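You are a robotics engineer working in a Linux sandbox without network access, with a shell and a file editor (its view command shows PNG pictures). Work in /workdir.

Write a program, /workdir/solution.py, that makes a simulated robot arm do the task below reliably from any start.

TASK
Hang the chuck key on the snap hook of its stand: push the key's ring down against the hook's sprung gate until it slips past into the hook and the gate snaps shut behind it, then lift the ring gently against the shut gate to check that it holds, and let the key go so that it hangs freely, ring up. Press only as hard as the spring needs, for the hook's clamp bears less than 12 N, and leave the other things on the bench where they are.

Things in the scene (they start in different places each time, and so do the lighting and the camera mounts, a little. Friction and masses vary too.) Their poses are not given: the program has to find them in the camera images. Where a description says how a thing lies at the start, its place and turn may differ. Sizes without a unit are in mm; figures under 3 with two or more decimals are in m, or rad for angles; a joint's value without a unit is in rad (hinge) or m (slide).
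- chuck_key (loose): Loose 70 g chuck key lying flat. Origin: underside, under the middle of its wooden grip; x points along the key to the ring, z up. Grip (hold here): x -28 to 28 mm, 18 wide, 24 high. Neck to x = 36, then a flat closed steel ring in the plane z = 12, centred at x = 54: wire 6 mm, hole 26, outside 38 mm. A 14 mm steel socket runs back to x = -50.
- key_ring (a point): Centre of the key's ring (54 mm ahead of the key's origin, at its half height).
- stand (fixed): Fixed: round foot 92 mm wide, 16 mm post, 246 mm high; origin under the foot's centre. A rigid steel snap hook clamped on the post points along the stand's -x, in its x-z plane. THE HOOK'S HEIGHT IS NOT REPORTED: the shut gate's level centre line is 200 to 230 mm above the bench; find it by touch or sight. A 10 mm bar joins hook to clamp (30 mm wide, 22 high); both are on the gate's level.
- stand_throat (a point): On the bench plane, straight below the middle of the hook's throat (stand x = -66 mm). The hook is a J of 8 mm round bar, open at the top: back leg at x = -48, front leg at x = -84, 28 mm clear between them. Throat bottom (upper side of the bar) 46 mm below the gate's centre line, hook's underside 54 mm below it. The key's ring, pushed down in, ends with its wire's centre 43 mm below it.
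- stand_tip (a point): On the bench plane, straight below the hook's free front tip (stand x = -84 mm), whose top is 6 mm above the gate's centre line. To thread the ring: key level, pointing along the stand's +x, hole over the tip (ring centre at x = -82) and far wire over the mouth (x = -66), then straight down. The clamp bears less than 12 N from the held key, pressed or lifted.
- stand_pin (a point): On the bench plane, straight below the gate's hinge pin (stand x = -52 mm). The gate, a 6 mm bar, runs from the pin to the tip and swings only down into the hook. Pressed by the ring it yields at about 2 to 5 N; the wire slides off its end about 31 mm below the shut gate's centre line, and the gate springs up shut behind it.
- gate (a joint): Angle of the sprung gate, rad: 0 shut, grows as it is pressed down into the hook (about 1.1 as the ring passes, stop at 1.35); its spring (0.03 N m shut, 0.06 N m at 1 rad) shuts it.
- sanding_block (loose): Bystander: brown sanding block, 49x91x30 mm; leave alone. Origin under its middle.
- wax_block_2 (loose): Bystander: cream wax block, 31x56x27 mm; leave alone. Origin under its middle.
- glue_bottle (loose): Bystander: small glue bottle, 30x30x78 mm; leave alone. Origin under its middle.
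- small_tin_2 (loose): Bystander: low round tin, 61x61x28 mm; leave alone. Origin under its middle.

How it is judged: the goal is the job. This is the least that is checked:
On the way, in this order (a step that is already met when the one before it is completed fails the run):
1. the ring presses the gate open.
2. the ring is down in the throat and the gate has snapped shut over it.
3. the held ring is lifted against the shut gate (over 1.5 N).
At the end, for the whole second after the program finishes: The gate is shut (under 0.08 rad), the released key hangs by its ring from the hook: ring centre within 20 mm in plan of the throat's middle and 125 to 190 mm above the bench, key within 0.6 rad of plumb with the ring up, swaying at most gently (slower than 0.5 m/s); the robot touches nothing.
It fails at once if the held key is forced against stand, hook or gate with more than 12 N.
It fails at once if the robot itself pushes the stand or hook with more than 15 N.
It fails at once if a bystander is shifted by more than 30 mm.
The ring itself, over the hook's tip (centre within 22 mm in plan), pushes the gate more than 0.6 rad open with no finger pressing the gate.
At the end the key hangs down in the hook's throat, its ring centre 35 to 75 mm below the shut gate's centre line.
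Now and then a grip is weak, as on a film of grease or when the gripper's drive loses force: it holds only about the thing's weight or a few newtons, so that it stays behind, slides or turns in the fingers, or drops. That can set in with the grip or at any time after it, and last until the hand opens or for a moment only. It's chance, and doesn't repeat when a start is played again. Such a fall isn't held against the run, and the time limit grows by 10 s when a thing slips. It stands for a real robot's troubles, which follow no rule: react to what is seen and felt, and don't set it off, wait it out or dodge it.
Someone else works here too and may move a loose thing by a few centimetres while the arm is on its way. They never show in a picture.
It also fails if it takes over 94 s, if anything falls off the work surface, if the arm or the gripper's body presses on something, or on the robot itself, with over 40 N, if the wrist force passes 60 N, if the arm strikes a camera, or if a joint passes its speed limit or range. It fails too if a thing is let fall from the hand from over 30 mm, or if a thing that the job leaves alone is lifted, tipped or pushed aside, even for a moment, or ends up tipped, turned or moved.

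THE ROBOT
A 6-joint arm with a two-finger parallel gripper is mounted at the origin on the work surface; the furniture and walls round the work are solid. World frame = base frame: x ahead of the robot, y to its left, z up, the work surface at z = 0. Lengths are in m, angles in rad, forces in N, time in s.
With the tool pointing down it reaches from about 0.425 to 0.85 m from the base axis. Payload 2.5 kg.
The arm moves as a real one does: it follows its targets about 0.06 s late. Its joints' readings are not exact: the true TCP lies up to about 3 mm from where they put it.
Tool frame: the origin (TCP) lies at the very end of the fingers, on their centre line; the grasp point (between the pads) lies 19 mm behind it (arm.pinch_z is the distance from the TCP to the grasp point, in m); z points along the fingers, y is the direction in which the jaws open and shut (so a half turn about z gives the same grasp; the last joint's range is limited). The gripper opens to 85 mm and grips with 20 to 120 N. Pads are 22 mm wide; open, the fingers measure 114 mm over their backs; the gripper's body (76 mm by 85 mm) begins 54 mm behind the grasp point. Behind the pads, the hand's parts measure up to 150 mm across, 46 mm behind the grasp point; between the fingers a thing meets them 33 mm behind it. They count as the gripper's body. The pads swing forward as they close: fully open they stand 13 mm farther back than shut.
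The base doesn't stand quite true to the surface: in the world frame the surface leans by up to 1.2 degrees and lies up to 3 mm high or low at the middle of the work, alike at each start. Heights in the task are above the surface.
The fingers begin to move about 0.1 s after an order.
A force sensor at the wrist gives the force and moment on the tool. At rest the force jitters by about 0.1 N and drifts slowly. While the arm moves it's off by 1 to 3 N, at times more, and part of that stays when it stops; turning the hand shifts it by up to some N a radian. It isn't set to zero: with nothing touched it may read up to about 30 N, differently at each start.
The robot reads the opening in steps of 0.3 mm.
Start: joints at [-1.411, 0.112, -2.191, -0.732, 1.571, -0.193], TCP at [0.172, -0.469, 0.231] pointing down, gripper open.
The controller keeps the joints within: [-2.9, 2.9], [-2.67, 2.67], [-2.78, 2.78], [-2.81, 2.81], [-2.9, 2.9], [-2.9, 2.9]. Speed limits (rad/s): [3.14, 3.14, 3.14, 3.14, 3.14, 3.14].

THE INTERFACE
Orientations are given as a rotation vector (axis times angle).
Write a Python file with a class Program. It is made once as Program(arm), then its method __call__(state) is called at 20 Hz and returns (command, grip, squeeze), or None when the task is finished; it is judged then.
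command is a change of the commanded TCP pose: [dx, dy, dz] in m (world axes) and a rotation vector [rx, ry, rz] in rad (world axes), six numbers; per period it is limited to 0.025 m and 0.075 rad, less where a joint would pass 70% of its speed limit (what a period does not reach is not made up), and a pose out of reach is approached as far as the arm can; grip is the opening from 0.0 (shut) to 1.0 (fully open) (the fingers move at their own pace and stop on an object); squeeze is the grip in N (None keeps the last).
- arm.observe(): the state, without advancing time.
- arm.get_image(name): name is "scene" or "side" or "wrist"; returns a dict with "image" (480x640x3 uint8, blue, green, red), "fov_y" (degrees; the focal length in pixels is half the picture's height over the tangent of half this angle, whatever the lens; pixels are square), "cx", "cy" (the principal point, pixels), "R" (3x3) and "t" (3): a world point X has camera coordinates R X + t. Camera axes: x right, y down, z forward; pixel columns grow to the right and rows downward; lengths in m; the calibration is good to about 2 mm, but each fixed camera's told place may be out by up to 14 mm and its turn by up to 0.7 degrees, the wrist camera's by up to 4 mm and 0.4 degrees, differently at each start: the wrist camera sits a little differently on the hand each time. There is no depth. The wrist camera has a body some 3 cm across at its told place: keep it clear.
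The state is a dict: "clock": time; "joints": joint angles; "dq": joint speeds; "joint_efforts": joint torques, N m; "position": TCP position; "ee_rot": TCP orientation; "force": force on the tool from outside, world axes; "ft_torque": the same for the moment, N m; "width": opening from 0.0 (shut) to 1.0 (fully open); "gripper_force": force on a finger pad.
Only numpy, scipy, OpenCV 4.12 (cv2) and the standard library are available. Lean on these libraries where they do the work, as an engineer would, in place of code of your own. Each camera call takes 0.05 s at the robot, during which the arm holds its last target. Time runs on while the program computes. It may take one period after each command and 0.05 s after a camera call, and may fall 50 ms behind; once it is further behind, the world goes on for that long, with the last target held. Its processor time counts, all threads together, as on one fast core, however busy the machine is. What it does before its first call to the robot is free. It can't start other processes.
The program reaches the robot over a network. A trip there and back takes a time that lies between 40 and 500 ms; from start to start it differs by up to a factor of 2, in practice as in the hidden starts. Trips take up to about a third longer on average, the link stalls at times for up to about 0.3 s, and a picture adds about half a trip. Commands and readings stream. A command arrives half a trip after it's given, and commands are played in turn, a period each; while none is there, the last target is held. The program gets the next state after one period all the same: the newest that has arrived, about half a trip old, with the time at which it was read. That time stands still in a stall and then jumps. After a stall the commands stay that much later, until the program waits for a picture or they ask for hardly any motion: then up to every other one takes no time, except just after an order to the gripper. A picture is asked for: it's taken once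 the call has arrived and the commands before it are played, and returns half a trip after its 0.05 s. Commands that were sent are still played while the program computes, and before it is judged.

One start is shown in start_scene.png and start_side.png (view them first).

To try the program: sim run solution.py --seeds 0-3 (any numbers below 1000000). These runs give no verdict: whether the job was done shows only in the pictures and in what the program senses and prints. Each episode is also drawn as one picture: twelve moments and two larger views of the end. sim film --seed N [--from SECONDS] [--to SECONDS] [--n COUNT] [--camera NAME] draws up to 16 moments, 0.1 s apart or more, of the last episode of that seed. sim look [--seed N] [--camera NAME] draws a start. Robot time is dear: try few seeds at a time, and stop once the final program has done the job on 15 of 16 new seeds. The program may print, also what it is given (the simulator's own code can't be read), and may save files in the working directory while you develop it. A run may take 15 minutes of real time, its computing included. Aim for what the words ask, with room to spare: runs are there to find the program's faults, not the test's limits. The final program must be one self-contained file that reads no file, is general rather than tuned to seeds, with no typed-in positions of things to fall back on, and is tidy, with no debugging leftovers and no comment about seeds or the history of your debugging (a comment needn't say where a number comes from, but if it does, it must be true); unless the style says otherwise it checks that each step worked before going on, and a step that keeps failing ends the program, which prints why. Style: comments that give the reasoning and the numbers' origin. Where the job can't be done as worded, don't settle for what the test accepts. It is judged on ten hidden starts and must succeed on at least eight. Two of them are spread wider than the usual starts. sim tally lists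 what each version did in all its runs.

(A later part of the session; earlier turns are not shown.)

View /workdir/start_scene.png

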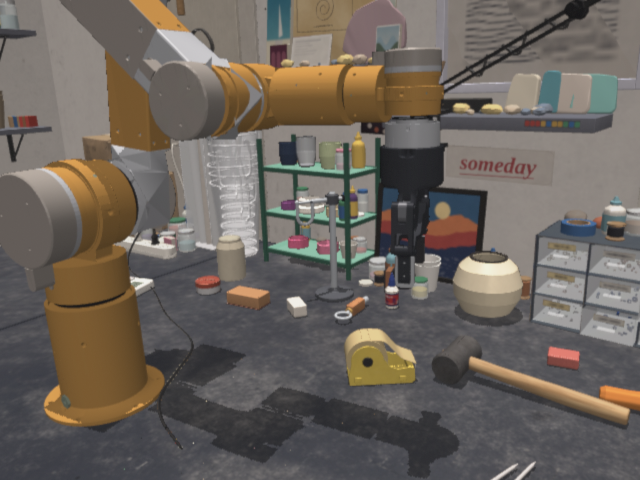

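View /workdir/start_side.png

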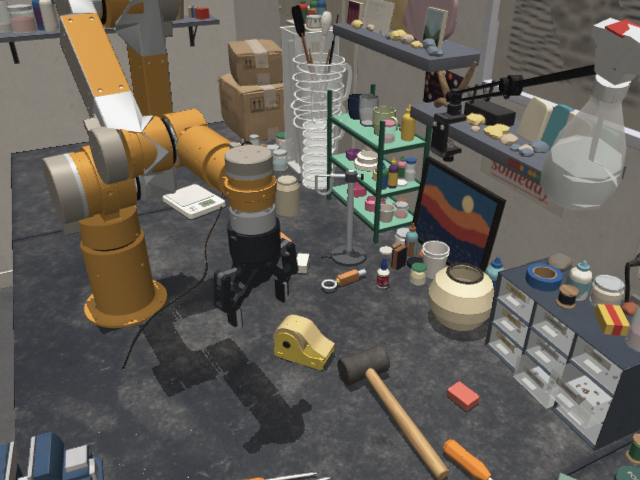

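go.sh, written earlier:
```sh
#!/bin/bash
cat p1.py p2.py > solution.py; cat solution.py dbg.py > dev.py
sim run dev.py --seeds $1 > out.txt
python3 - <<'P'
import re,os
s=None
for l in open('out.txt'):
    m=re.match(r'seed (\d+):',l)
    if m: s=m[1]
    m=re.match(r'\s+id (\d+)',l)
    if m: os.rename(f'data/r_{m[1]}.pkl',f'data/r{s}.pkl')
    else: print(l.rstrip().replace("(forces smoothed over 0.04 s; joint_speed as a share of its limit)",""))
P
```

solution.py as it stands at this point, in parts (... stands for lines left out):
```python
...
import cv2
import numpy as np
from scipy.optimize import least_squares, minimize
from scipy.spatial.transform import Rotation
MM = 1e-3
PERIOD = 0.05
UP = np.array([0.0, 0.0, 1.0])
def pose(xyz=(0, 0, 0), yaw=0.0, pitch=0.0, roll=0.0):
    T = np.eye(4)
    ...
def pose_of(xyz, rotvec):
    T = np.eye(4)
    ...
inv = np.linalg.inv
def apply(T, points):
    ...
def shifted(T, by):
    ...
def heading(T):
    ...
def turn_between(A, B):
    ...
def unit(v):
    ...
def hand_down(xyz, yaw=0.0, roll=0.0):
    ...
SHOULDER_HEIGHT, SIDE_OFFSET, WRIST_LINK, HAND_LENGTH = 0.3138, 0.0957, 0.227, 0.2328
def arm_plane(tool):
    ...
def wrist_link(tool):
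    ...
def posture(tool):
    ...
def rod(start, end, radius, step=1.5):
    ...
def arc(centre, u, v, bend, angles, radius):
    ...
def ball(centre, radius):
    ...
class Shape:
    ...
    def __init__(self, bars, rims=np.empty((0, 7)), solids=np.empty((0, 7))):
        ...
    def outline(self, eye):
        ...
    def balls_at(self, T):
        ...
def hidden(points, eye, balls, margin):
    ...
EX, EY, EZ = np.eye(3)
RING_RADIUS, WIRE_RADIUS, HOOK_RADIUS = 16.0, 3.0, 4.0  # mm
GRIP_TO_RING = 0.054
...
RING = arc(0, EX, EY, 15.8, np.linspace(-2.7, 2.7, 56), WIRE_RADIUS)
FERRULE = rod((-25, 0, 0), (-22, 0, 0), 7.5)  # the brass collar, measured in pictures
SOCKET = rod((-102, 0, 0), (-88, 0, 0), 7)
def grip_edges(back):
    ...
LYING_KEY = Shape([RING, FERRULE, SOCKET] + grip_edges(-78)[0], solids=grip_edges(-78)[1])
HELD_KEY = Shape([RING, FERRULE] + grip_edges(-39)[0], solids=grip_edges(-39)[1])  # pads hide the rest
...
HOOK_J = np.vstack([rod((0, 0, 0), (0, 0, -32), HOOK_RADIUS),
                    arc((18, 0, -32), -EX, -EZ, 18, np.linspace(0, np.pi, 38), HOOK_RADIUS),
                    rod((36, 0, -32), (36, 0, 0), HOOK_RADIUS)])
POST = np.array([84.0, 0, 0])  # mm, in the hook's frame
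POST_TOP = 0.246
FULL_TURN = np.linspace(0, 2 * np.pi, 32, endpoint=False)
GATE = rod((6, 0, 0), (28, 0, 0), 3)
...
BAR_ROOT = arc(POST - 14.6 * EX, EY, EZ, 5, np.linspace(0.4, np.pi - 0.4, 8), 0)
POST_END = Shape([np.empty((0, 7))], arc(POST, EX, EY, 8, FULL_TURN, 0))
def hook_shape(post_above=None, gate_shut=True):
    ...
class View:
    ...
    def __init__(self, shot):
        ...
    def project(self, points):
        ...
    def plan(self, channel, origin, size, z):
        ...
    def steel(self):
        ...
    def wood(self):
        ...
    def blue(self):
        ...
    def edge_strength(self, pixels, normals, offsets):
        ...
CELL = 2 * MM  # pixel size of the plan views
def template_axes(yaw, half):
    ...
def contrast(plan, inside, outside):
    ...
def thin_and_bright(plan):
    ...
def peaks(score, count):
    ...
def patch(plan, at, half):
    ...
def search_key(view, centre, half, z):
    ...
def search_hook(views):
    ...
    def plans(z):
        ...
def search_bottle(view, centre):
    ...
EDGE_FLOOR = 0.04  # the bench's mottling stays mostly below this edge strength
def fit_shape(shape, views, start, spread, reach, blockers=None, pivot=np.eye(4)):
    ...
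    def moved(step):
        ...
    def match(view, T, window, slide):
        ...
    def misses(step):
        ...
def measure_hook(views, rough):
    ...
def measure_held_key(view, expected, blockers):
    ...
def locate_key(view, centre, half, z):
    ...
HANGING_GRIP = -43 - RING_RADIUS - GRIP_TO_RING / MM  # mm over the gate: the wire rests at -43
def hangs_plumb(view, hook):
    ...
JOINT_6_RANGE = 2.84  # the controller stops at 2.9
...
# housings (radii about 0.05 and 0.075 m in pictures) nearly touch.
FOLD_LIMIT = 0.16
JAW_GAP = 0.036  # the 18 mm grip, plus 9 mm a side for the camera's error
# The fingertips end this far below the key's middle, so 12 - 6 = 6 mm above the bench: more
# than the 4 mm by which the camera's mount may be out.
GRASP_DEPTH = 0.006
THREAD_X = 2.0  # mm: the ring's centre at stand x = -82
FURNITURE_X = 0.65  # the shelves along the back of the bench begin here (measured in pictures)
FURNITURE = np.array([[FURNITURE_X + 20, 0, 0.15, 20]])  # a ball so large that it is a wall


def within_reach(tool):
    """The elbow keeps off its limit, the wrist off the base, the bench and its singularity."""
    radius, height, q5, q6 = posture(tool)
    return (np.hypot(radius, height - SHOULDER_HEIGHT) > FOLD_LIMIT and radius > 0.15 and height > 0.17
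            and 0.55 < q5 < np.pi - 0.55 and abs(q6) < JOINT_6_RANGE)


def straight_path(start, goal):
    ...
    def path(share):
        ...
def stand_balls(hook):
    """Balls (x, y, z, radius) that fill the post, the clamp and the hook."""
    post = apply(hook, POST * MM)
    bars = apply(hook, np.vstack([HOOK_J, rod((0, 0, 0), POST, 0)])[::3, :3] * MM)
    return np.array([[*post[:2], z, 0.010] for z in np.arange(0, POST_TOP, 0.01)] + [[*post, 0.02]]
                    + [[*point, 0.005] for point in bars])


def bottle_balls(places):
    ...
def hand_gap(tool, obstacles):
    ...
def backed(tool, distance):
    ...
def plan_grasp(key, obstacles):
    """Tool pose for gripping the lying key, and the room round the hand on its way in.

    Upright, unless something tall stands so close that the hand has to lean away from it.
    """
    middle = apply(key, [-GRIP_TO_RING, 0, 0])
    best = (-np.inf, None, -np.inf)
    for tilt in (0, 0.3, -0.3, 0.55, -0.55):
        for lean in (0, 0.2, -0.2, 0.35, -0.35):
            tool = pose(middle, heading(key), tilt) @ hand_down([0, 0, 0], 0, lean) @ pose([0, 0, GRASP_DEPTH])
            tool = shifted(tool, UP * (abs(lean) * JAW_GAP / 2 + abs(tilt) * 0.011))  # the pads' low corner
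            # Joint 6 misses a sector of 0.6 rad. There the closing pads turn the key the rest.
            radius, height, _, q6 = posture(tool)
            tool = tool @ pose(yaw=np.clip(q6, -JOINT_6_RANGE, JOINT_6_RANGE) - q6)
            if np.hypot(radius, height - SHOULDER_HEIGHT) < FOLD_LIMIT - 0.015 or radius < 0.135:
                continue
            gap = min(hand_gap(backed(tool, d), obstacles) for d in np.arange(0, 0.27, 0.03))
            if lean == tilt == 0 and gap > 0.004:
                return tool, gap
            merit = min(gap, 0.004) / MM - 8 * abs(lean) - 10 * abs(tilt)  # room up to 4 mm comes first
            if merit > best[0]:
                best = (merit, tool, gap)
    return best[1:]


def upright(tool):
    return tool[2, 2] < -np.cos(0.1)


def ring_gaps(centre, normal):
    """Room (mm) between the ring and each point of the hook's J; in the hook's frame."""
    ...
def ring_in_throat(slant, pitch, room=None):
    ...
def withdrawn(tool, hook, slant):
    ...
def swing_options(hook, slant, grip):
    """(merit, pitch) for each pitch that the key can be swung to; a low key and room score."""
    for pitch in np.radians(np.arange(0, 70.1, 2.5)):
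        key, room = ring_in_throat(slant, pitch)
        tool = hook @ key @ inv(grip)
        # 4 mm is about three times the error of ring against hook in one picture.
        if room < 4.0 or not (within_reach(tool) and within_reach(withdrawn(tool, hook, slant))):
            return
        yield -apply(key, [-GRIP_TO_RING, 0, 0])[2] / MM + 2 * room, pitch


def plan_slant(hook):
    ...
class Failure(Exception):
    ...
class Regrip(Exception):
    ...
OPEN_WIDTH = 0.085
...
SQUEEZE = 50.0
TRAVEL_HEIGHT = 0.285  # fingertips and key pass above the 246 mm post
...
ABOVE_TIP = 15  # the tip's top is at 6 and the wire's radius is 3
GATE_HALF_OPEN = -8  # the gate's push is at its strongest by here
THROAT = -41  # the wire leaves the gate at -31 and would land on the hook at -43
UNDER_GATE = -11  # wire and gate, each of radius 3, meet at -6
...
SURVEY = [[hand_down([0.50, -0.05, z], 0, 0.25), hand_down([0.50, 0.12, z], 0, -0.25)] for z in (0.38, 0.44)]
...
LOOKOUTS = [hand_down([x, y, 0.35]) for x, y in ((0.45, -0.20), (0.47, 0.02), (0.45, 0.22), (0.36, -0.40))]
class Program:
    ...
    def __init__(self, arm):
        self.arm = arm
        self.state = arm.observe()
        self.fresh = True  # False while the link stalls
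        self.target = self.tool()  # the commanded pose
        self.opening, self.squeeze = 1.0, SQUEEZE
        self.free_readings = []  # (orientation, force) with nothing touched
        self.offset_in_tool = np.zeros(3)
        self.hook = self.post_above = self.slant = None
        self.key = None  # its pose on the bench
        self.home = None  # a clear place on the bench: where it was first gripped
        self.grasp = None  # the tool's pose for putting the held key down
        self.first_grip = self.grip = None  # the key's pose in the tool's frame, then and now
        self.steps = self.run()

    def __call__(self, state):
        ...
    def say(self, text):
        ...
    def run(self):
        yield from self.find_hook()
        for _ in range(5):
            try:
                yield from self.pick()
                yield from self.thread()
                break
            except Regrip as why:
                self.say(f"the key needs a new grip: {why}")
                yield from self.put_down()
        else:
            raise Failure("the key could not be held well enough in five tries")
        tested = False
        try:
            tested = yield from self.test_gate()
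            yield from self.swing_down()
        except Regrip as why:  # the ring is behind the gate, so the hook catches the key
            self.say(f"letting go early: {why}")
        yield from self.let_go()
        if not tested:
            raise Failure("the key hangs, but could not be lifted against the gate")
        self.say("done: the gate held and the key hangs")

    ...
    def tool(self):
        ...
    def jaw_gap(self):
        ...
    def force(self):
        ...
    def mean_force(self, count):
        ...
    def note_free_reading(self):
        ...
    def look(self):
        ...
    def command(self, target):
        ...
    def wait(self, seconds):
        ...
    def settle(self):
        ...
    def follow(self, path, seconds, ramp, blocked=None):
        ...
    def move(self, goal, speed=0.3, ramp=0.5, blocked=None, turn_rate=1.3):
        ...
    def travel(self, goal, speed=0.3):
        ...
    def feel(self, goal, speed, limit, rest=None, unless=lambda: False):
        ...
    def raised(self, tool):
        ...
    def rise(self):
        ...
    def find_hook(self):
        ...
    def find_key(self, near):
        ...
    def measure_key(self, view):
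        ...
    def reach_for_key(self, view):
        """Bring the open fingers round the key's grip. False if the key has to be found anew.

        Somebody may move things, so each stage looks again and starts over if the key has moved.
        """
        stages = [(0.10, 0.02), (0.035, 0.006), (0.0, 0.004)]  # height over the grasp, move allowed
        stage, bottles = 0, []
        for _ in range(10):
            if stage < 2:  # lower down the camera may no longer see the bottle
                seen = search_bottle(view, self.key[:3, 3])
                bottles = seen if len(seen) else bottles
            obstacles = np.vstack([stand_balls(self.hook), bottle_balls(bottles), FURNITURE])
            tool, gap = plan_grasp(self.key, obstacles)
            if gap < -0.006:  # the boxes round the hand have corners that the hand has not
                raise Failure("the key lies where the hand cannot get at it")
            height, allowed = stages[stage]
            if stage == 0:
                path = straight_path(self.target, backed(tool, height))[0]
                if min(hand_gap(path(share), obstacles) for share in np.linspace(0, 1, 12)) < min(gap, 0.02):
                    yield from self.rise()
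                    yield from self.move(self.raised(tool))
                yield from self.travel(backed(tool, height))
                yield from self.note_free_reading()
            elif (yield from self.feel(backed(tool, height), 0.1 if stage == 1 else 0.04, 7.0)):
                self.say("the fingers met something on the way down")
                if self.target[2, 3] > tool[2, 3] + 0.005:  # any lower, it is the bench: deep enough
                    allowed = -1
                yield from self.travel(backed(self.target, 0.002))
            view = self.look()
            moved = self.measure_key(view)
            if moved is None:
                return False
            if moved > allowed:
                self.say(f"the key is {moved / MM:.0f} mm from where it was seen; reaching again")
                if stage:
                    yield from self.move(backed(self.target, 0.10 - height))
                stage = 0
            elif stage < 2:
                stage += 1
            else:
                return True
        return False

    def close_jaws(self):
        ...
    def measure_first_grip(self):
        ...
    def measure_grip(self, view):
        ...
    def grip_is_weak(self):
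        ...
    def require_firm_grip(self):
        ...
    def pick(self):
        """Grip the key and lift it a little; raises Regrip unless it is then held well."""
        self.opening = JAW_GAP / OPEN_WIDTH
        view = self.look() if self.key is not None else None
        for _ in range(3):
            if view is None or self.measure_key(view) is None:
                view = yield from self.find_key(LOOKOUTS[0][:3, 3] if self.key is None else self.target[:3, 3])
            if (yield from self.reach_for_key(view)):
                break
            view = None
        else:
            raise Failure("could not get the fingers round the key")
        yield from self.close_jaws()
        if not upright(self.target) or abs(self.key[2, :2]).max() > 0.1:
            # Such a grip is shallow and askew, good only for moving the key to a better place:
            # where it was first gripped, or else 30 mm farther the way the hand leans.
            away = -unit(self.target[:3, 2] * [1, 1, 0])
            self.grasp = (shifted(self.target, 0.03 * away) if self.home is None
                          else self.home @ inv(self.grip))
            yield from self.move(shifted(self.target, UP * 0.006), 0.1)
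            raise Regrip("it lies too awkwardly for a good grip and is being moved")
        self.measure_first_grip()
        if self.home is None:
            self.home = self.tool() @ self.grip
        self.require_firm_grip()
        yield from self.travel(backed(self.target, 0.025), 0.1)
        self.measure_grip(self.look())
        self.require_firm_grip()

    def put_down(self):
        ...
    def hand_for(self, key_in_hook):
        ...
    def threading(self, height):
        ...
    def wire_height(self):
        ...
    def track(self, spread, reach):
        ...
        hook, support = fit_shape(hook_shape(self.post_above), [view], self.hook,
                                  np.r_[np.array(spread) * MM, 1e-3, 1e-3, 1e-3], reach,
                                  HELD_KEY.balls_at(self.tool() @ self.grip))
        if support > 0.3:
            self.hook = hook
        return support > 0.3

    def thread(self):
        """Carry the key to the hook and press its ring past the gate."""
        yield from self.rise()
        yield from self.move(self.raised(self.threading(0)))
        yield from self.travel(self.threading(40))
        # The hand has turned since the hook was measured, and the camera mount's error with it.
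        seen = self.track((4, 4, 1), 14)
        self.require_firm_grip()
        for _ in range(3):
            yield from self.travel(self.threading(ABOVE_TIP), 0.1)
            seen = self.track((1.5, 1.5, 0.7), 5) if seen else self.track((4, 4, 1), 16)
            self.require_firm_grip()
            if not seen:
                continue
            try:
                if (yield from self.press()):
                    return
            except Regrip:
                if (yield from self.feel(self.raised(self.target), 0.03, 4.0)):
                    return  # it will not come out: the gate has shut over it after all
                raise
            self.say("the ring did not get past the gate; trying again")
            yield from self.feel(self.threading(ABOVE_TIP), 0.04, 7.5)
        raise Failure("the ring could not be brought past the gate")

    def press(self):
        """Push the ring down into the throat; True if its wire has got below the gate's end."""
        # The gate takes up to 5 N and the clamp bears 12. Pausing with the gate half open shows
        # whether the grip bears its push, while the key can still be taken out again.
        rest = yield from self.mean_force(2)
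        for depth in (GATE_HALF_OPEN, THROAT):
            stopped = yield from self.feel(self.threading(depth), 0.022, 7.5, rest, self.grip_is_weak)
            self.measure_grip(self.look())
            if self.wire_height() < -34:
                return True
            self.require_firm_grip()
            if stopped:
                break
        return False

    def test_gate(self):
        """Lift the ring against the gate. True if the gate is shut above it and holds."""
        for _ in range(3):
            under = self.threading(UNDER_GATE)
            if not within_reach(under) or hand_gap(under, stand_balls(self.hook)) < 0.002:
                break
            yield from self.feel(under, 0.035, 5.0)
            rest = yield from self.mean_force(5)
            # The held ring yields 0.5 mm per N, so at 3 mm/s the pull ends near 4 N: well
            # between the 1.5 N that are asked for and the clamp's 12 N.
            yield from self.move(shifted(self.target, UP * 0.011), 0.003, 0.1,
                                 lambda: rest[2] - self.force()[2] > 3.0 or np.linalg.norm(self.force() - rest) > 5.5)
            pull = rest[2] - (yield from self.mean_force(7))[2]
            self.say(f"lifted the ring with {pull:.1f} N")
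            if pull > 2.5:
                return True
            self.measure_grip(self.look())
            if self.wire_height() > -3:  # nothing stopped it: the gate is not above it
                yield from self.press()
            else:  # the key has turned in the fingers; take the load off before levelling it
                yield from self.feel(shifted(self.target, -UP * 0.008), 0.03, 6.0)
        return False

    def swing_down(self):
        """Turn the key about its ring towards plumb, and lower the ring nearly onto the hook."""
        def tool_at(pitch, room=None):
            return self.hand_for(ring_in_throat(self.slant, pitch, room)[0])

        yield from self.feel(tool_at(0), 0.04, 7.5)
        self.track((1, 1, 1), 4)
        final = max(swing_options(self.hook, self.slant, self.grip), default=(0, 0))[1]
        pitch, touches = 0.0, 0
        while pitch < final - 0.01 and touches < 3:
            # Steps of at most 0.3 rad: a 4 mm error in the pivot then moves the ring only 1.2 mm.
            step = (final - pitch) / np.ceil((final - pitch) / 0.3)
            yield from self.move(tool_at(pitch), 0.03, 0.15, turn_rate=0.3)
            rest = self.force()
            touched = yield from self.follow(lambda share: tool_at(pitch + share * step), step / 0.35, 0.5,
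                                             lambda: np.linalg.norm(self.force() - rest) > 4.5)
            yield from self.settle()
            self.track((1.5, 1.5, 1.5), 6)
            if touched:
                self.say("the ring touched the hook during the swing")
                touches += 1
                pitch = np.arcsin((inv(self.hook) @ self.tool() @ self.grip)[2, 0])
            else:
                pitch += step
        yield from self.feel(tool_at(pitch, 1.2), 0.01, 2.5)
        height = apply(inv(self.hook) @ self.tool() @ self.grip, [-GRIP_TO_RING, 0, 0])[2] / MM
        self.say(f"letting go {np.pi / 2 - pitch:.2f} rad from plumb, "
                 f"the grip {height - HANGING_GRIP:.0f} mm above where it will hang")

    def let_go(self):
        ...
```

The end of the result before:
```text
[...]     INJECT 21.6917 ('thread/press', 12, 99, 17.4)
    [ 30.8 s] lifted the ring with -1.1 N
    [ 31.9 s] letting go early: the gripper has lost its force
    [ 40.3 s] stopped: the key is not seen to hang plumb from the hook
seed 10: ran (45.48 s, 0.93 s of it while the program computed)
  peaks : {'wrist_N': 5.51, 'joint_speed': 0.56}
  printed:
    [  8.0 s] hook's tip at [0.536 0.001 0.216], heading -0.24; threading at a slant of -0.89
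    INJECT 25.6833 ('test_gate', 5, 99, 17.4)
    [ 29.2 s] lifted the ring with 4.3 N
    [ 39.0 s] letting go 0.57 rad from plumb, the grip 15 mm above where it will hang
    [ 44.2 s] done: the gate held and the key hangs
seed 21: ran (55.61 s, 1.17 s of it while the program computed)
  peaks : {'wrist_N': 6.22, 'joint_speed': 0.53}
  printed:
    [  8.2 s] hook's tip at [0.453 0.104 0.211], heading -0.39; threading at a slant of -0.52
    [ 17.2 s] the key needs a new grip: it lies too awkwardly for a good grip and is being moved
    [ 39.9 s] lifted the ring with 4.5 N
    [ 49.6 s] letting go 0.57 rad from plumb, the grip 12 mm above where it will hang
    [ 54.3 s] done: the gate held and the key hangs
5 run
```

```bash
cd /workdir; python3 - <<'E'
s=open('p2.py').read()
def rep(a,b):
    global s
    assert s.count(a)==1,(s.count(a),a)
    s=s.replace(a,b)
def between(a,b,new):
    global s
    i=s.index(a); j=s.index(b,i); s=s[:i]+new+s[j:]
rep("                yield from self.thread()\n","                tested = yield from self.thread()\n")
rep('''        tested = False
        try:
            tested = yield from self.test_gate()
''','''        try:
''')
between("    def thread(self)","    def swing_down",'''    def thread(self):
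        """Carry the key to the hook and get its ring behind the gate; True if the gate passed its test."""
        yield from self.rise()
        yield from self.move(self.raised(self.threading(0)))
        yield from self.travel(self.threading(40))
        # The hand has turned since the hook was measured, and the camera mount's error with it.
        seen = self.track((4, 4, 1), 14)
        self.require_firm_grip()
        for _ in range(3):
            yield from self.travel(self.threading(ABOVE_TIP), 0.1)
            seen = self.track((1.5, 1.5, 0.7), 5) if seen else self.track((4, 4, 1), 16)
            self.require_firm_grip()
            if not seen:
                continue
            if (yield from self.press()):
                tested = yield from self.test_gate()
                if tested is not None:
                    return tested
            self.say("the ring did not get behind the gate; trying again")
        raise Failure("the hook could not be seen well, or the ring not be brought behind the gate")

    def press(self):
        """Push the ring down into the throat. True if it is behind the gate, else it is taken out."""
        free = yield from self.mean_force(2)
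        trouble = None
        try:
            # The gate takes up to 5 N and the clamp bears 12. Pausing with the gate half open
            # shows whether the grip bears its push, while the key can still be taken out again.
            for depth in (GATE_HALF_OPEN, THROAT):
                stopped = yield from self.feel(self.threading(depth), 0.022, 7.5, free, self.grip_is_weak)
                self.measure_grip(self.look())
                if self.wire_height() < -34:
                    return True
                self.require_firm_grip()
                if stopped:
                    break
        except Regrip as why:
            trouble = why
        # An open gate only ever pushes the ring up; a pull downwards means that it has shut over it.
        out = backed(self.target, 0.06)
        yield from self.move(out, 0.02, 0.3, lambda: free[2] - self.force()[2] > 3.0)
        if np.linalg.norm((self.target - out)[:3, 3]) > 0.001:
            yield self.command(self.tool())
            return True
        if trouble:
            raise trouble
        return False

    def test_gate(self):
        """Lift the ring against the gate.

        True if the gate is shut above it and holds, False if the grip gives way, and None if
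        nothing stops the ring.
        """
        for _ in range(3):
            under = self.threading(UNDER_GATE)
            if not within_reach(under) or hand_gap(under, stand_balls(self.hook)) < 0.002:
                break
            free = yield from self.mean_force(2)
            yield from self.feel(under, 0.035, 5.0, free)
            free = yield from self.mean_force(5)
            # The held ring yields 0.5 mm per N, so at 3 mm/s the pull ends near 4.5 N: well
            # between the 1.5 N that are asked for and the clamp's 12 N.
            yield from self.move(shifted(self.target, UP * 0.011), 0.003, 0.1,
                                 lambda: free[2] - self.force()[2] > 3.0 or np.linalg.norm(self.force() - free) > 5.5)
            pull = free[2] - (yield from self.mean_force(7))[2]
            self.say(f"lifted the ring with {pull:.1f} N")
            if pull > 2.5:
                return True
            try:
                self.measure_grip(self.look())
            except Regrip:
                break
            if self.wire_height() > -3:
                return None
            # The key has turned in the fingers. Take the load off, then level it for another try.
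            yield from self.feel(shifted(self.target, -UP * 0.008), 0.03, 6.0)
        return False

''')
rep('''            free = yield from self.mean_force(2)
            yield from self.feel(under, 0.035, 5.0, free)
''','''            yield from self.feel(under, 0.035, 5.0)
''')
rep('''        out = backed(self.target, 0.06)
        yield from self.move(out, 0.02, 0.3, lambda: free[2] - self.force()[2] > 3.0)
        if np.linalg.norm((self.target - out)[:3, 3]) > 0.001:
            yield self.command(self.tool())
            return True
''','''        if (yield from self.move(shifted(self.target, UP * 0.06), 0.02, 0.3, lambda: free[2] - self.force()[2] > 3.0)):
            yield self.command(self.tool())
            return True
''')
open('p2.py','w').write(s)
E
cat p1.py p2.py > solution.py
cat > scan.py <<'E'
import subprocess,pickle,re
from solution import *
c=pickle.load(open('data/s0.pkl','rb'))[1][0]['side']
for s in range(24,64):
    o=subprocess.run(f'sim look --seed {s} --camera side',shell=True,capture_output=True,text=True).stdout
    v=View(dict(c,image=cv2.imread(o.split()[-1])));sc,K=search_key(v,(.47,-.25),.2,.012)
    print(s,round(float(sc),2),K[:2,3].round(2),int(np.degrees(heading(K))),end=' | ')
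E
python3 scan.py
```

```text
24 0.63 [ 0.49 -0.35] -81 | 25 0.9 [ 0.48 -0.41] -111 | 26 0.44 [ 0.36 -0.27] 138 | 27 0.43 [ 0.39 -0.3 ] 144 | 28 0.75 [ 0.47 -0.09] 51 | 29 0.49 [ 0.42 -0.19] -78 | 30 0.58 [ 0.39 -0.3 ] -72 | 31 0.75 [ 0.52 -0.21] 81 | 32 0.59 [ 0.52 -0.11] 92 | 33 0.74 [ 0.46 -0.15] 48 | 34 0.61 [ 0.42 -0.19] 29 | 35 0.74 [ 0.44 -0.28] 33 | 36 0.49 [ 0.4  -0.38] 126 | 37 0.72 [ 0.43 -0.21] 48 | 38 0.45 [ 0.51 -0.22] 144 | 39 0.45 [ 0.45 -0.24] -36 | 40 0.63 [ 0.45 -0.21] 96 | 41 0.69 [ 0.58 -0.3 ] 53 | 42 0.63 [ 0.38 -0.31] -75 | 43 0.44 [ 0.43 -0.26] -3 | 44 0.53 [ 0.51 -0.31] -75 | 45 0.5 [ 0.44 -0.25] -158 | 46 0.46 [ 0.5  -0.09] 29 | 47 0.84 [ 0.38 -0.24] -105 | 48 0.69 [ 0.44 -0.29] 89 | 49 0.62 [ 0.42 -0.21] 27 | 50 0.8 [ 0.44 -0.2 ] 69 | 51 0.48 [ 0.47 -0.34] 99 | 52 0.46 [ 0.4  -0.24] -54 | 53 0.32 [ 0.56 -0.18] -5 | 54 0.8 [ 0.45 -0.29] -147 | 55 0.57 [ 0.42 -0.27] 102 | 56 0.88 [ 0.41 -0.21] -120 | 57 0.76 [ 0.43 -0.31] 57 | 58 0.83 [ 0.44 -0.19] -111 | 59 0.63 [ 0.44 -0.07] 78 | 60 0.49 [ 0.47 -0.21] -72 | 61 0.47 [ 0.41 -0.22] 156 | 62 0.46 [ 0.44 -0.27] -30 | 63 0.42 [ 0.48 -0.19] -18 |
```

```bash
cd /workdir; ./go.sh 4,25,26,27,38,41,53,59 "{4:('thread/press',12,99,17.4)}" | grep -v drawn
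```

```text
seed 4: ran (67.83 s, 1.32 s of it while the program computed)
  peaks : {'wrist_N': 6.56, 'joint_speed': 0.44}
  printed:
    [  8.2 s] hook's tip at [ 0.504 -0.008  0.217], heading 0.03; threading at a slant of 0.73
    INJECT 21.7333 ('thread/press', 12, 99, 17.4)
    [ 26.2 s] the key needs a new grip: the gripper has lost its force
    [ 52.7 s] lifted the ring with 4.2 N
    [ 62.1 s] letting go 0.57 rad from plumb, the grip 13 mm above where it will hang
    [ 66.5 s] done: the gate held and the key hangs
seed 25: ran (46.97 s, 0.73 s of it while the program computed)
  peaks : {'wrist_N': 6.84, 'joint_speed': 0.38}
  printed:
    [  8.8 s] hook's tip at [ 0.465 -0.101  0.227], heading 0.15; threading at a slant of 0.68
    [ 31.8 s] lifted the ring with 4.6 N
    [ 41.7 s] letting go 0.52 rad from plumb, the grip 11 mm above where it will hang
    [ 45.6 s] done: the gate held and the key hangs
seed 26: ran (49.51 s, 0.78 s of it while the program computed)
  peaks : {'wrist_N': 6.8, 'joint_speed': 0.39}
  printed:
    [  8.1 s] hook's tip at [0.498 0.09  0.216], heading 0.10; threading at a slant of 0.84
    [ 34.1 s] lifted the ring with 4.6 N
    [ 43.7 s] letting go 0.57 rad from plumb, the grip 14 mm above where it will hang
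    [ 48.2 s] done: the gate held and the key hangs
seed 27: ran (50.61 s, 0.88 s of it while the program computed)
  peaks : {'wrist_N': 7.02, 'joint_speed': 0.39}; upsets: ['chuck_key was moved 32 mm at 11.1 s']
  printed:
    [  8.1 s] hook's tip at [0.52  0.002 0.196], heading -0.12; threading at a slant of 0.89
    [ 13.5 s] the key is 36 mm from where it was seen; reaching again
    [ 34.7 s] lifted the ring with 4.4 N
    [ 44.4 s] letting go 0.57 rad from plumb, the grip 14 mm above where it will hang
    [ 49.2 s] done: the gate held and the key hangs
seed 38: ran (55.59 s, 0.94 s of it while the program computed)
  peaks : {'wrist_N': 7.29, 'joint_speed': 0.41}; upsets: ['chuck_key was moved 34 mm at 10.9 s']
  printed:
    [  8.1 s] hook's tip at [ 0.506 -0.001  0.223], heading 0.13; threading at a slant of 0.63
    [ 12.8 s] the key is 37 mm from where it was seen; reaching again
    [ 39.7 s] lifted the ring with 5.1 N
    [ 49.3 s] letting go 0.57 rad from plumb, the grip 13 mm above where it will hang
    [ 54.3 s] done: the gate held and the key hangs
seed 41: stopped at 13.12 s: the arm or the gripper's body pressed on something with over 40 N (gripper body on cream_pot_c7) (13.12 s, 0.54 s of it while the program computed)
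  peaks : {'wrist_N': 48.05, 'joint_speed': 0.33}; upsets: ['chuck_key was moved 15 mm at 10.8 s']
  printed:
    [  8.2 s] hook's tip at [0.526 0.077 0.215], heading 0.09; threading at a slant of 0.79
seed 53: ran (44.34 s, 0.78 s of it while the program computed)
  peaks : {'wrist_N': 6.84, 'joint_speed': 0.56}
  printed:
    [  8.2 s] hook's tip at [ 0.472 -0.027  0.22 ], heading -0.22; threading at a slant of -0.79
    [ 29.3 s] lifted the ring with 5.0 N
    [ 37.6 s] letting go 0.70 rad from plumb, the grip 19 mm above where it will hang
    [ 43.0 s] done: the gate held and the key hangs
seed 59: ran (46.06 s, 0.88 s of it while the program computed)
  peaks : {'wrist_N': 6.59, 'joint_speed': 0.49}; upsets: ['chuck_key was moved 15 mm at 11.1 s']
  printed:
    [  8.2 s] hook's tip at [0.498 0.027 0.196], heading -0.37; threading at a slant of -0.73
    [ 30.6 s] lifted the ring with 4.6 N
    [ 40.1 s] letting go 0.61 rad from plumb, the grip 15 mm above where it will hang
    [ 44.7 s] done: the gate held and the key hangs
8 run
```

```bash
cd /workdir; sim film --seed 41 --from 9.5 --to 13.1 --n 6 --camera wrist; cat > t5.py <<'E'
from solution import *
import pickle
D=pickle.load(open('data/s3.pkl','rb'))[1]
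K=pickle.load(open('data/kin.pkl','rb'))[1]
shots=[D[0]['wrist'],K[7]['wrist'],K[1]['wrist'],D[2]['wrist'],D[2]['side'],D[2]['scene']]
B=eval(open('balls.txt').read())
out=[]
for sh in shots:
    v=View(sh);im=sh['image'].copy()
    for x,y,z,r in B:
        c=np.array([x,y,z]);d=unit(c-v.eye);a=unit(np.cross(d,[1,0,.1]));b=np.cross(d,a);t=np.linspace(0,6.28,40)[:,None]
        P=c+r*(np.cos(t)*a+np.sin(t)*b)
        if apply(v.camera,P)[:,2].min()>.03: cv2.polylines(im,[v.project(P).astype(np.int32)],True,(0,0,255),1)
    out.append(im)
cv2.imwrite('m.png',np.vstack([np.hstack(out[:3]),np.hstack(out[3:])]))
E
echo "[[0.655,-0.375,0.06,0.075],[0.30,-0.31,0.035,0.04],[0.335,-0.345,0.02,0.03],[0.49,0.31,0.04,0.04],[0.49,0.31,0.08,0.04]]" > balls.txt; python3 t5.py
```

View /workdir/m.png

View /workdir/pics/part_3_41.png

```text
picture: /workdir/pics/part_3_41.png
```

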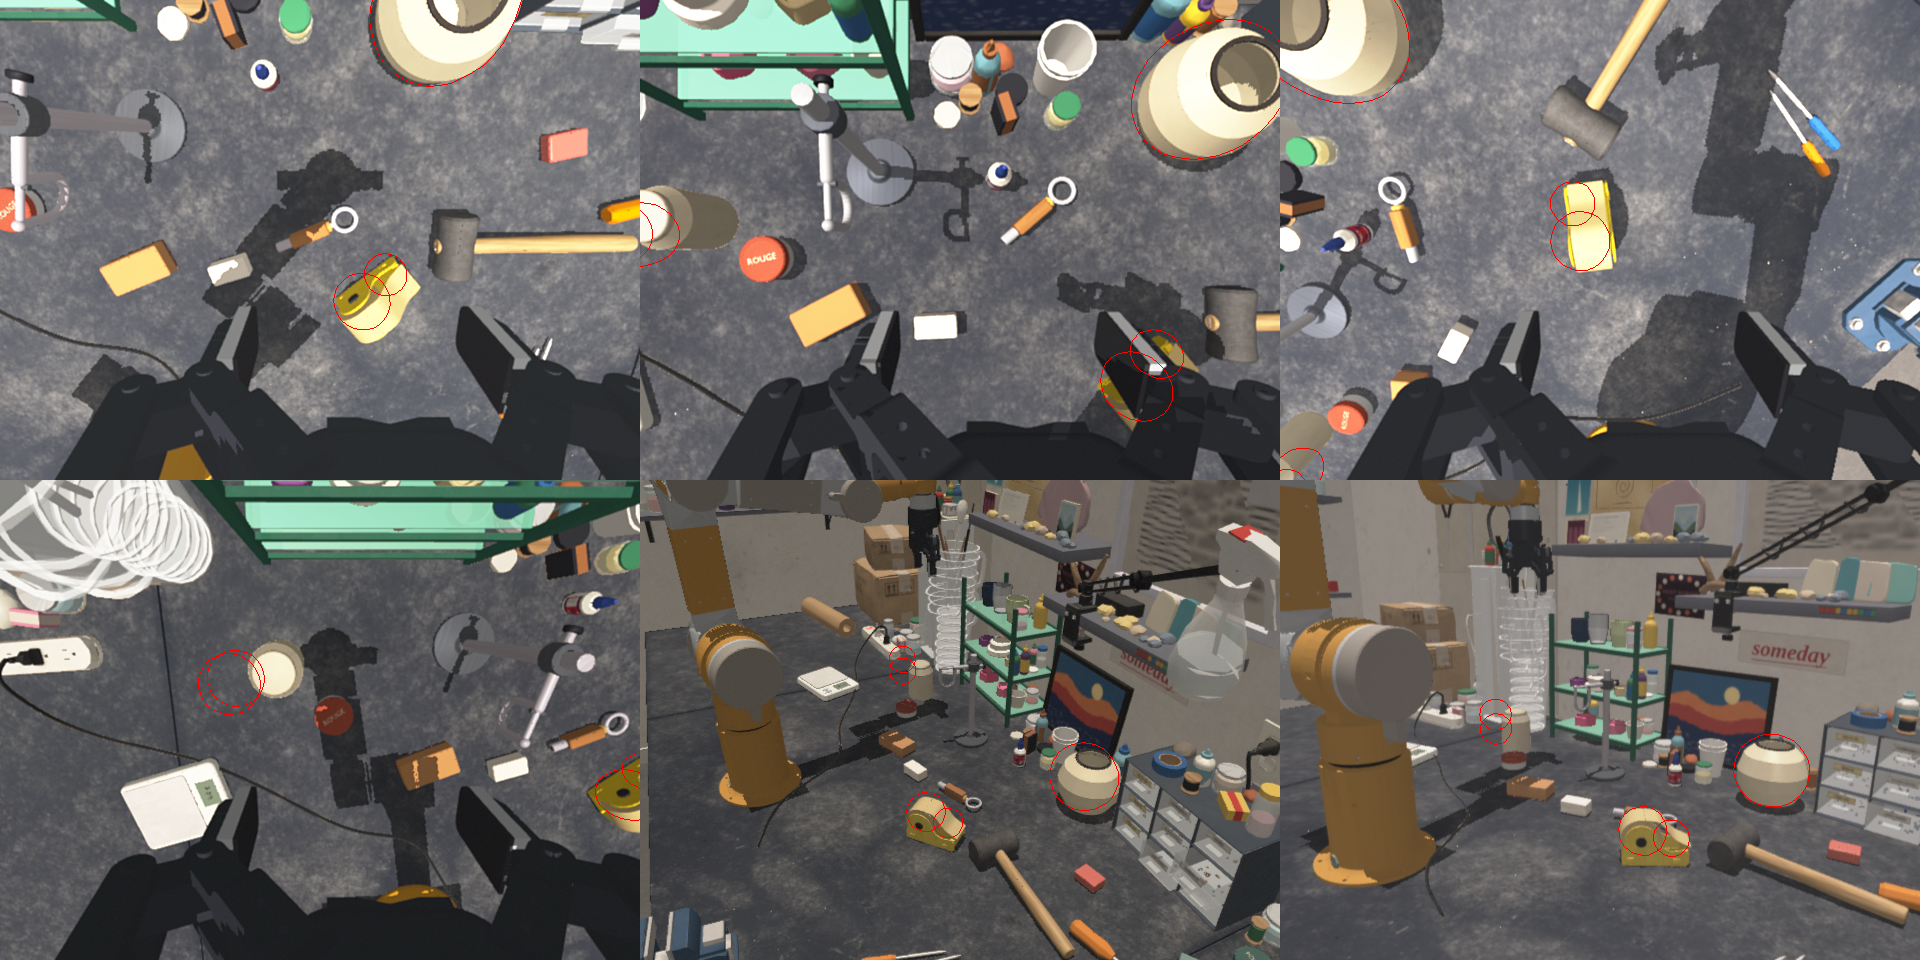

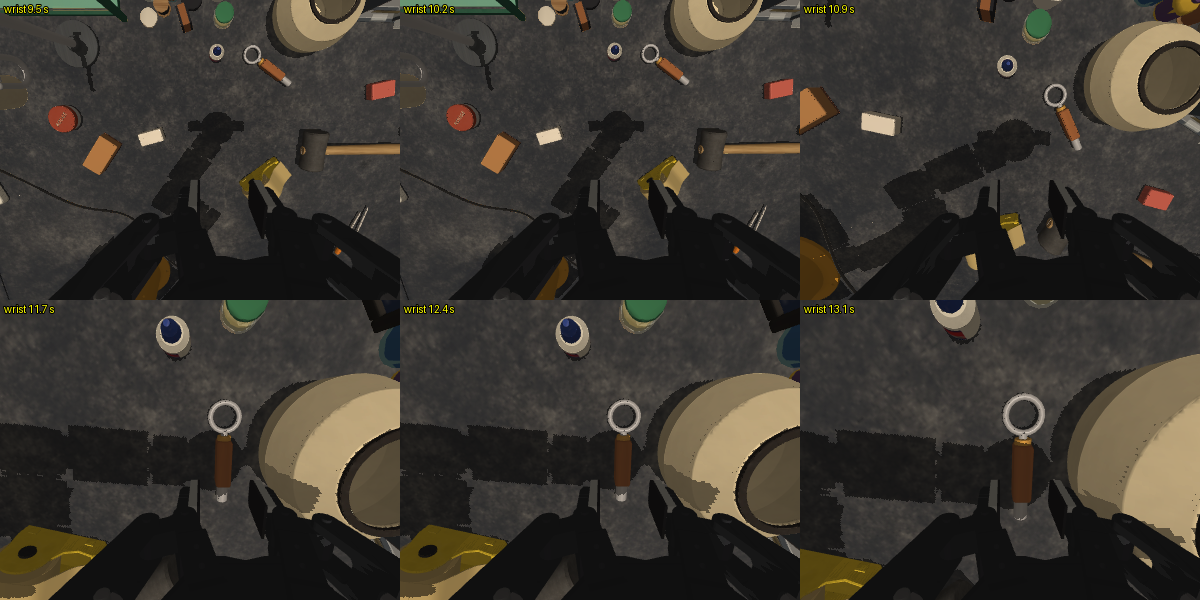

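```bash
cd /workdir; echo "[[0.655,-0.372,0.06,0.075],[0.292,-0.322,0.04,0.04],[0.328,-0.358,0.025,0.035],[0.36,-0.435,0.025,0.03],[0.40,-0.435,0.025,0.03],[0.505,0.25,0.03,0.04],[0.505,0.25,0.075,0.04]]" > balls.txt; python3 t5.py
```

View /workdir/m.png

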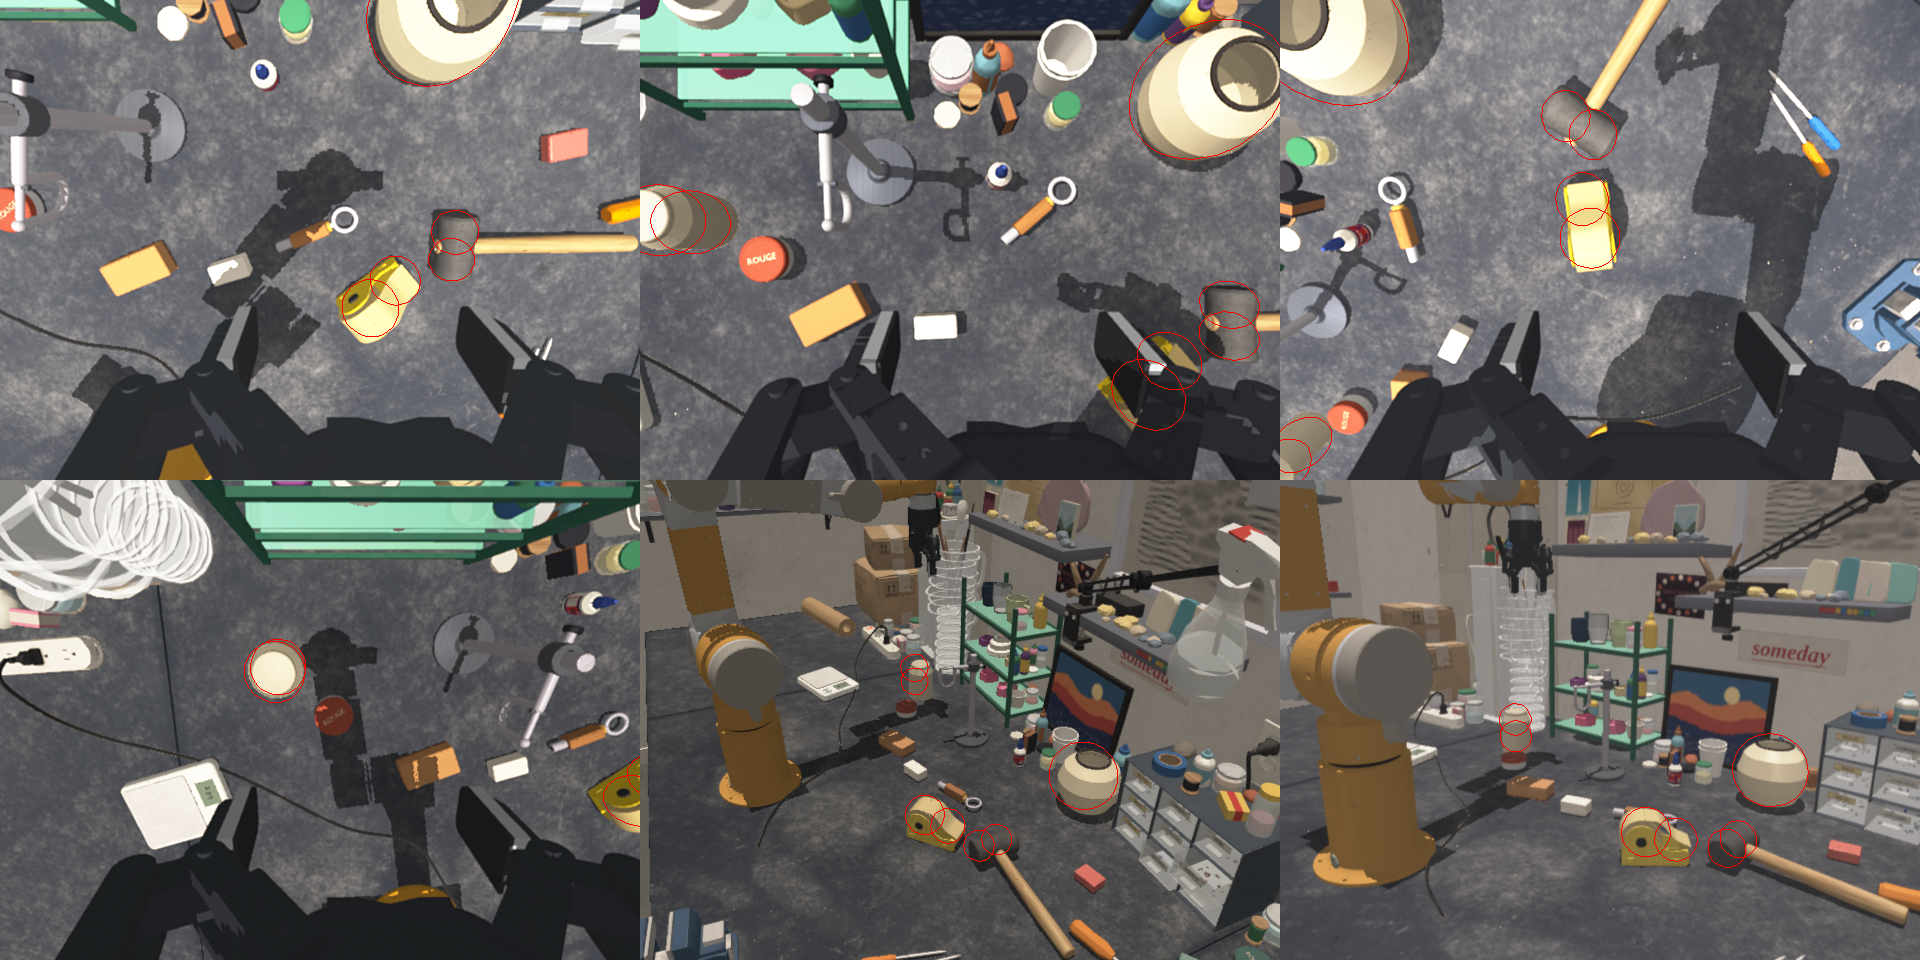

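```bash
cd /workdir; python3 - <<'E'
s=open('p2.py').read()
def rep(a,b):
    global s
    assert s.count(a)==1,(s.count(a),a)
    s=s.replace(a,b)
def between(a,b,new):
    global s
    i=s.index(a); j=s.index(b,i); s=s[:i]+new+s[j:]
between("FURNITURE_X = 0.65","\n\ndef within_reach",'''# The bench's fixed furnishings, as balls (x, y, z, radius) to keep clear of; measured in pictures.
SHELVES_X = 0.65
FURNITURE = np.array([[SHELVES_X + 20, 0, 0.15, 20],  # shelves at the back: so large a ball is a wall
                      [0.655, -0.372, 0.060, 0.075],  # pot
                      [0.292, -0.322, 0.040, 0.040], [0.328, -0.358, 0.025, 0.035],  # tape dispenser
                      [0.360, -0.438, 0.025, 0.030], [0.400, -0.438, 0.025, 0.030],  # mallet's head
                      [0.505, 0.250, 0.030, 0.040], [0.505, 0.250, 0.075, 0.040]])  # jar
''')
s=s.replace("FURNITURE_X","SHELVES_X")
rep('''    """Balls (x, y, z, radius) that fill the post, the clamp and the hook."""''','''    """Balls that fill the post, the clamp, the hook and the foot's rim."""''')
rep('''                    + [[*point, 0.005] for point in bars])''','''                    + [[*point, 0.005] for point in bars]
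                    + [[post[0] + 0.04 * np.cos(a), post[1] + 0.04 * np.sin(a), 0.003, 0.006] for a in FULL_TURN])''')
rep("for lean in (0, 0.2, -0.2, 0.35, -0.35):","for lean in (0, 0.2, -0.2, 0.35, -0.35, 0.5, -0.5):")
rep('''def upright(tool):''','''def plan_shift(key, tool, obstacles):
    """The short slide of the gripped key that best makes room for an upright hand."""
    body = apply(key, np.linspace([0, 0, 0], [-0.1, 0, 0], 8))
    straight = pose(key[:3, 3], heading(key)) @ hand_down([-GRIP_TO_RING, 0, -GRASP_DEPTH])

    def merit(shift):
        key_gap = (np.linalg.norm((body + shift)[:, None] - obstacles[:, :3], axis=2) - obstacles[:, 3]).min()
        worst = min(hand_gap(shifted(tool, share * shift), obstacles) for share in (0.3, 0.6, 1))
        room = min(hand_gap(backed(shifted(straight, shift), d), obstacles) for d in (0, 0.04, 0.08))
        # The ring reaches 19 mm from the key's axis. Getting there unharmed counts tenfold.
        return 10 * (min(key_gap - 0.022, 0) + min(worst - 0.004, 0)) + min(room, 0.015) - 0.1 * np.linalg.norm(shift)

    return max((d * np.array([np.cos(a), np.sin(a), 0]) for d in (0.025, 0.038) for a in FULL_TURN[::2]), key=merit)


def upright(tool):''')
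rep('''        tool = hook @ key @ inv(grip)
        # 4 mm is about three times the error of ring against hook in one picture.
        if room < 4.0 or not (within_reach(tool) and within_reach(withdrawn(tool, hook, slant))):
            return
''','''        tool = hook @ key @ inv(grip)
        # 4 mm is twice the largest correction that one picture during the swing has called for.
        if room < 4.0 or not all(within_reach(T) for T in (tool, withdrawn(tool, hook, slant))):
            return
        if pitch > 0.5 and hand_gap(tool, FURNITURE) < 0.015:  # until then the hand is above it all
            return
''')
rep("# 4 mm is twice the largest correction that one picture during the swing has called for.","# 4 mm is about twice what the ring strays from one picture of the swing to the next.")
rep('''            obstacles = np.vstack([stand_balls(self.hook), bottle_balls(bottles), FURNITURE])
''','''            self.obstacles = obstacles = np.vstack([stand_balls(self.hook), bottle_balls(bottles), FURNITURE])
''')
rep("        self.key = None  # its pose on the bench\n","        self.key = None  # its pose on the bench\n        self.obstacles = None  # balls that fill whatever stands round it\n")
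rep('''            elif (yield from self.feel(backed(tool, height), 0.1 if stage == 1 else 0.04, 7.0)):''','''            elif (yield from self.feel(backed(tool, height), 0.1 if stage == 1 and gap > 0.015 else 0.035, 7.0)):''')
between("            # where it was first gripped, or else 30","            yield from self.move(shifted(self.target, UP * 0.006)",'''            # where it was first gripped, or else a little to one side.
            if self.home is None:
                self.grasp = shifted(self.target, plan_shift(self.key, self.target, self.obstacles))
            else:
                self.grasp = self.home @ inv(self.grip)
''')
open('p2.py','w').write(s)
E
cat p1.py p2.py > solution.py; python3 - <<'E'
from solution import *
import time
for hx,hy,hd in [(.45,0,0),(.55,.2,-.5),(.5,.2,-.1),(.5,.15,-.5),(.54,.15,-.4),(.56,0.05,0),(.56,.12,-.8),(.40,0,0),(.39,.05,0.1)]:
    H=pose([hx,hy,.2],hd);t=time.time();sl=plan_slant(H);t=time.time()-t
    if sl is None: print(hx,hy,hd,None); continue
    m,p=max(swing_options(H,sl,inv(hand_down([-.054,0,-.006]))));k,r=ring_in_throat(sl,p,1.2)
    print(hx,hy,hd,np.degrees([sl,p]),round(apply(k,[-.054,0,0])[2]/MM-HANGING_GRIP),round(t,2))
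E
./go.sh 41,2 | grep -v drawn
```

```text
0.45 0 0 [-60.   52.5] 20 0.24
0.55 0.2 -0.5 [51.  37.5] 32 0.25
0.5 0.2 -0.1 [63. 50.] 22 0.24
0.5 0.15 -0.5 [-33.  45.] 23 0.24
0.54 0.15 -0.4 [-30.   47.5] 20 0.37
0.56 0.05 0 [54.  57.5] 15 0.36
0.56 0.12 -0.8 [-30.  55.] 14 0.29
0.4 0 0 [78.  42.5] 32 0.1
0.39 0.05 0.1 [-81.   42.5] 33 0.07
seed 41: ran (67.15 s, 2.23 s of it while the program computed)
  peaks : {'wrist_N': 6.37, 'joint_speed': 0.62}; upsets: ['chuck_key was moved 15 mm at 10.9 s']
  printed:
    [  8.2 s] hook's tip at [0.526 0.077 0.215], heading 0.09; threading at a slant of 0.79
    [ 18.2 s] the key needs a new grip: it lies too awkwardly for a good grip and is being moved
    [ 29.5 s] the key needs a new grip: it lies too awkwardly for a good grip and is being moved
    [ 52.0 s] lifted the ring with 4.3 N
    [ 61.7 s] letting go 0.57 rad from plumb, the grip 14 mm above where it will hang
    [ 65.7 s] done: the gate held and the key hangs
seed 2: ran (58.1 s, 1.62 s of it while the program computed)
  peaks : {'wrist_N': 7.62, 'joint_speed': 0.42}; upsets: ['chuck_key was moved 19 mm at 10.8 s']
  printed:
    [  8.1 s] hook's tip at [0.494 0.014 0.202], heading 0.04; threading at a slant of 0.84
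    [ 17.4 s] the key needs a new grip: it lies too awkwardly for a good grip and is being moved
    [ 42.4 s] lifted the ring with 4.9 N
    [ 52.0 s] letting go 0.57 rad from plumb, the grip 14 mm above where it will hang
    [ 56.7 s] done: the gate held and the key hangs
2 run
```

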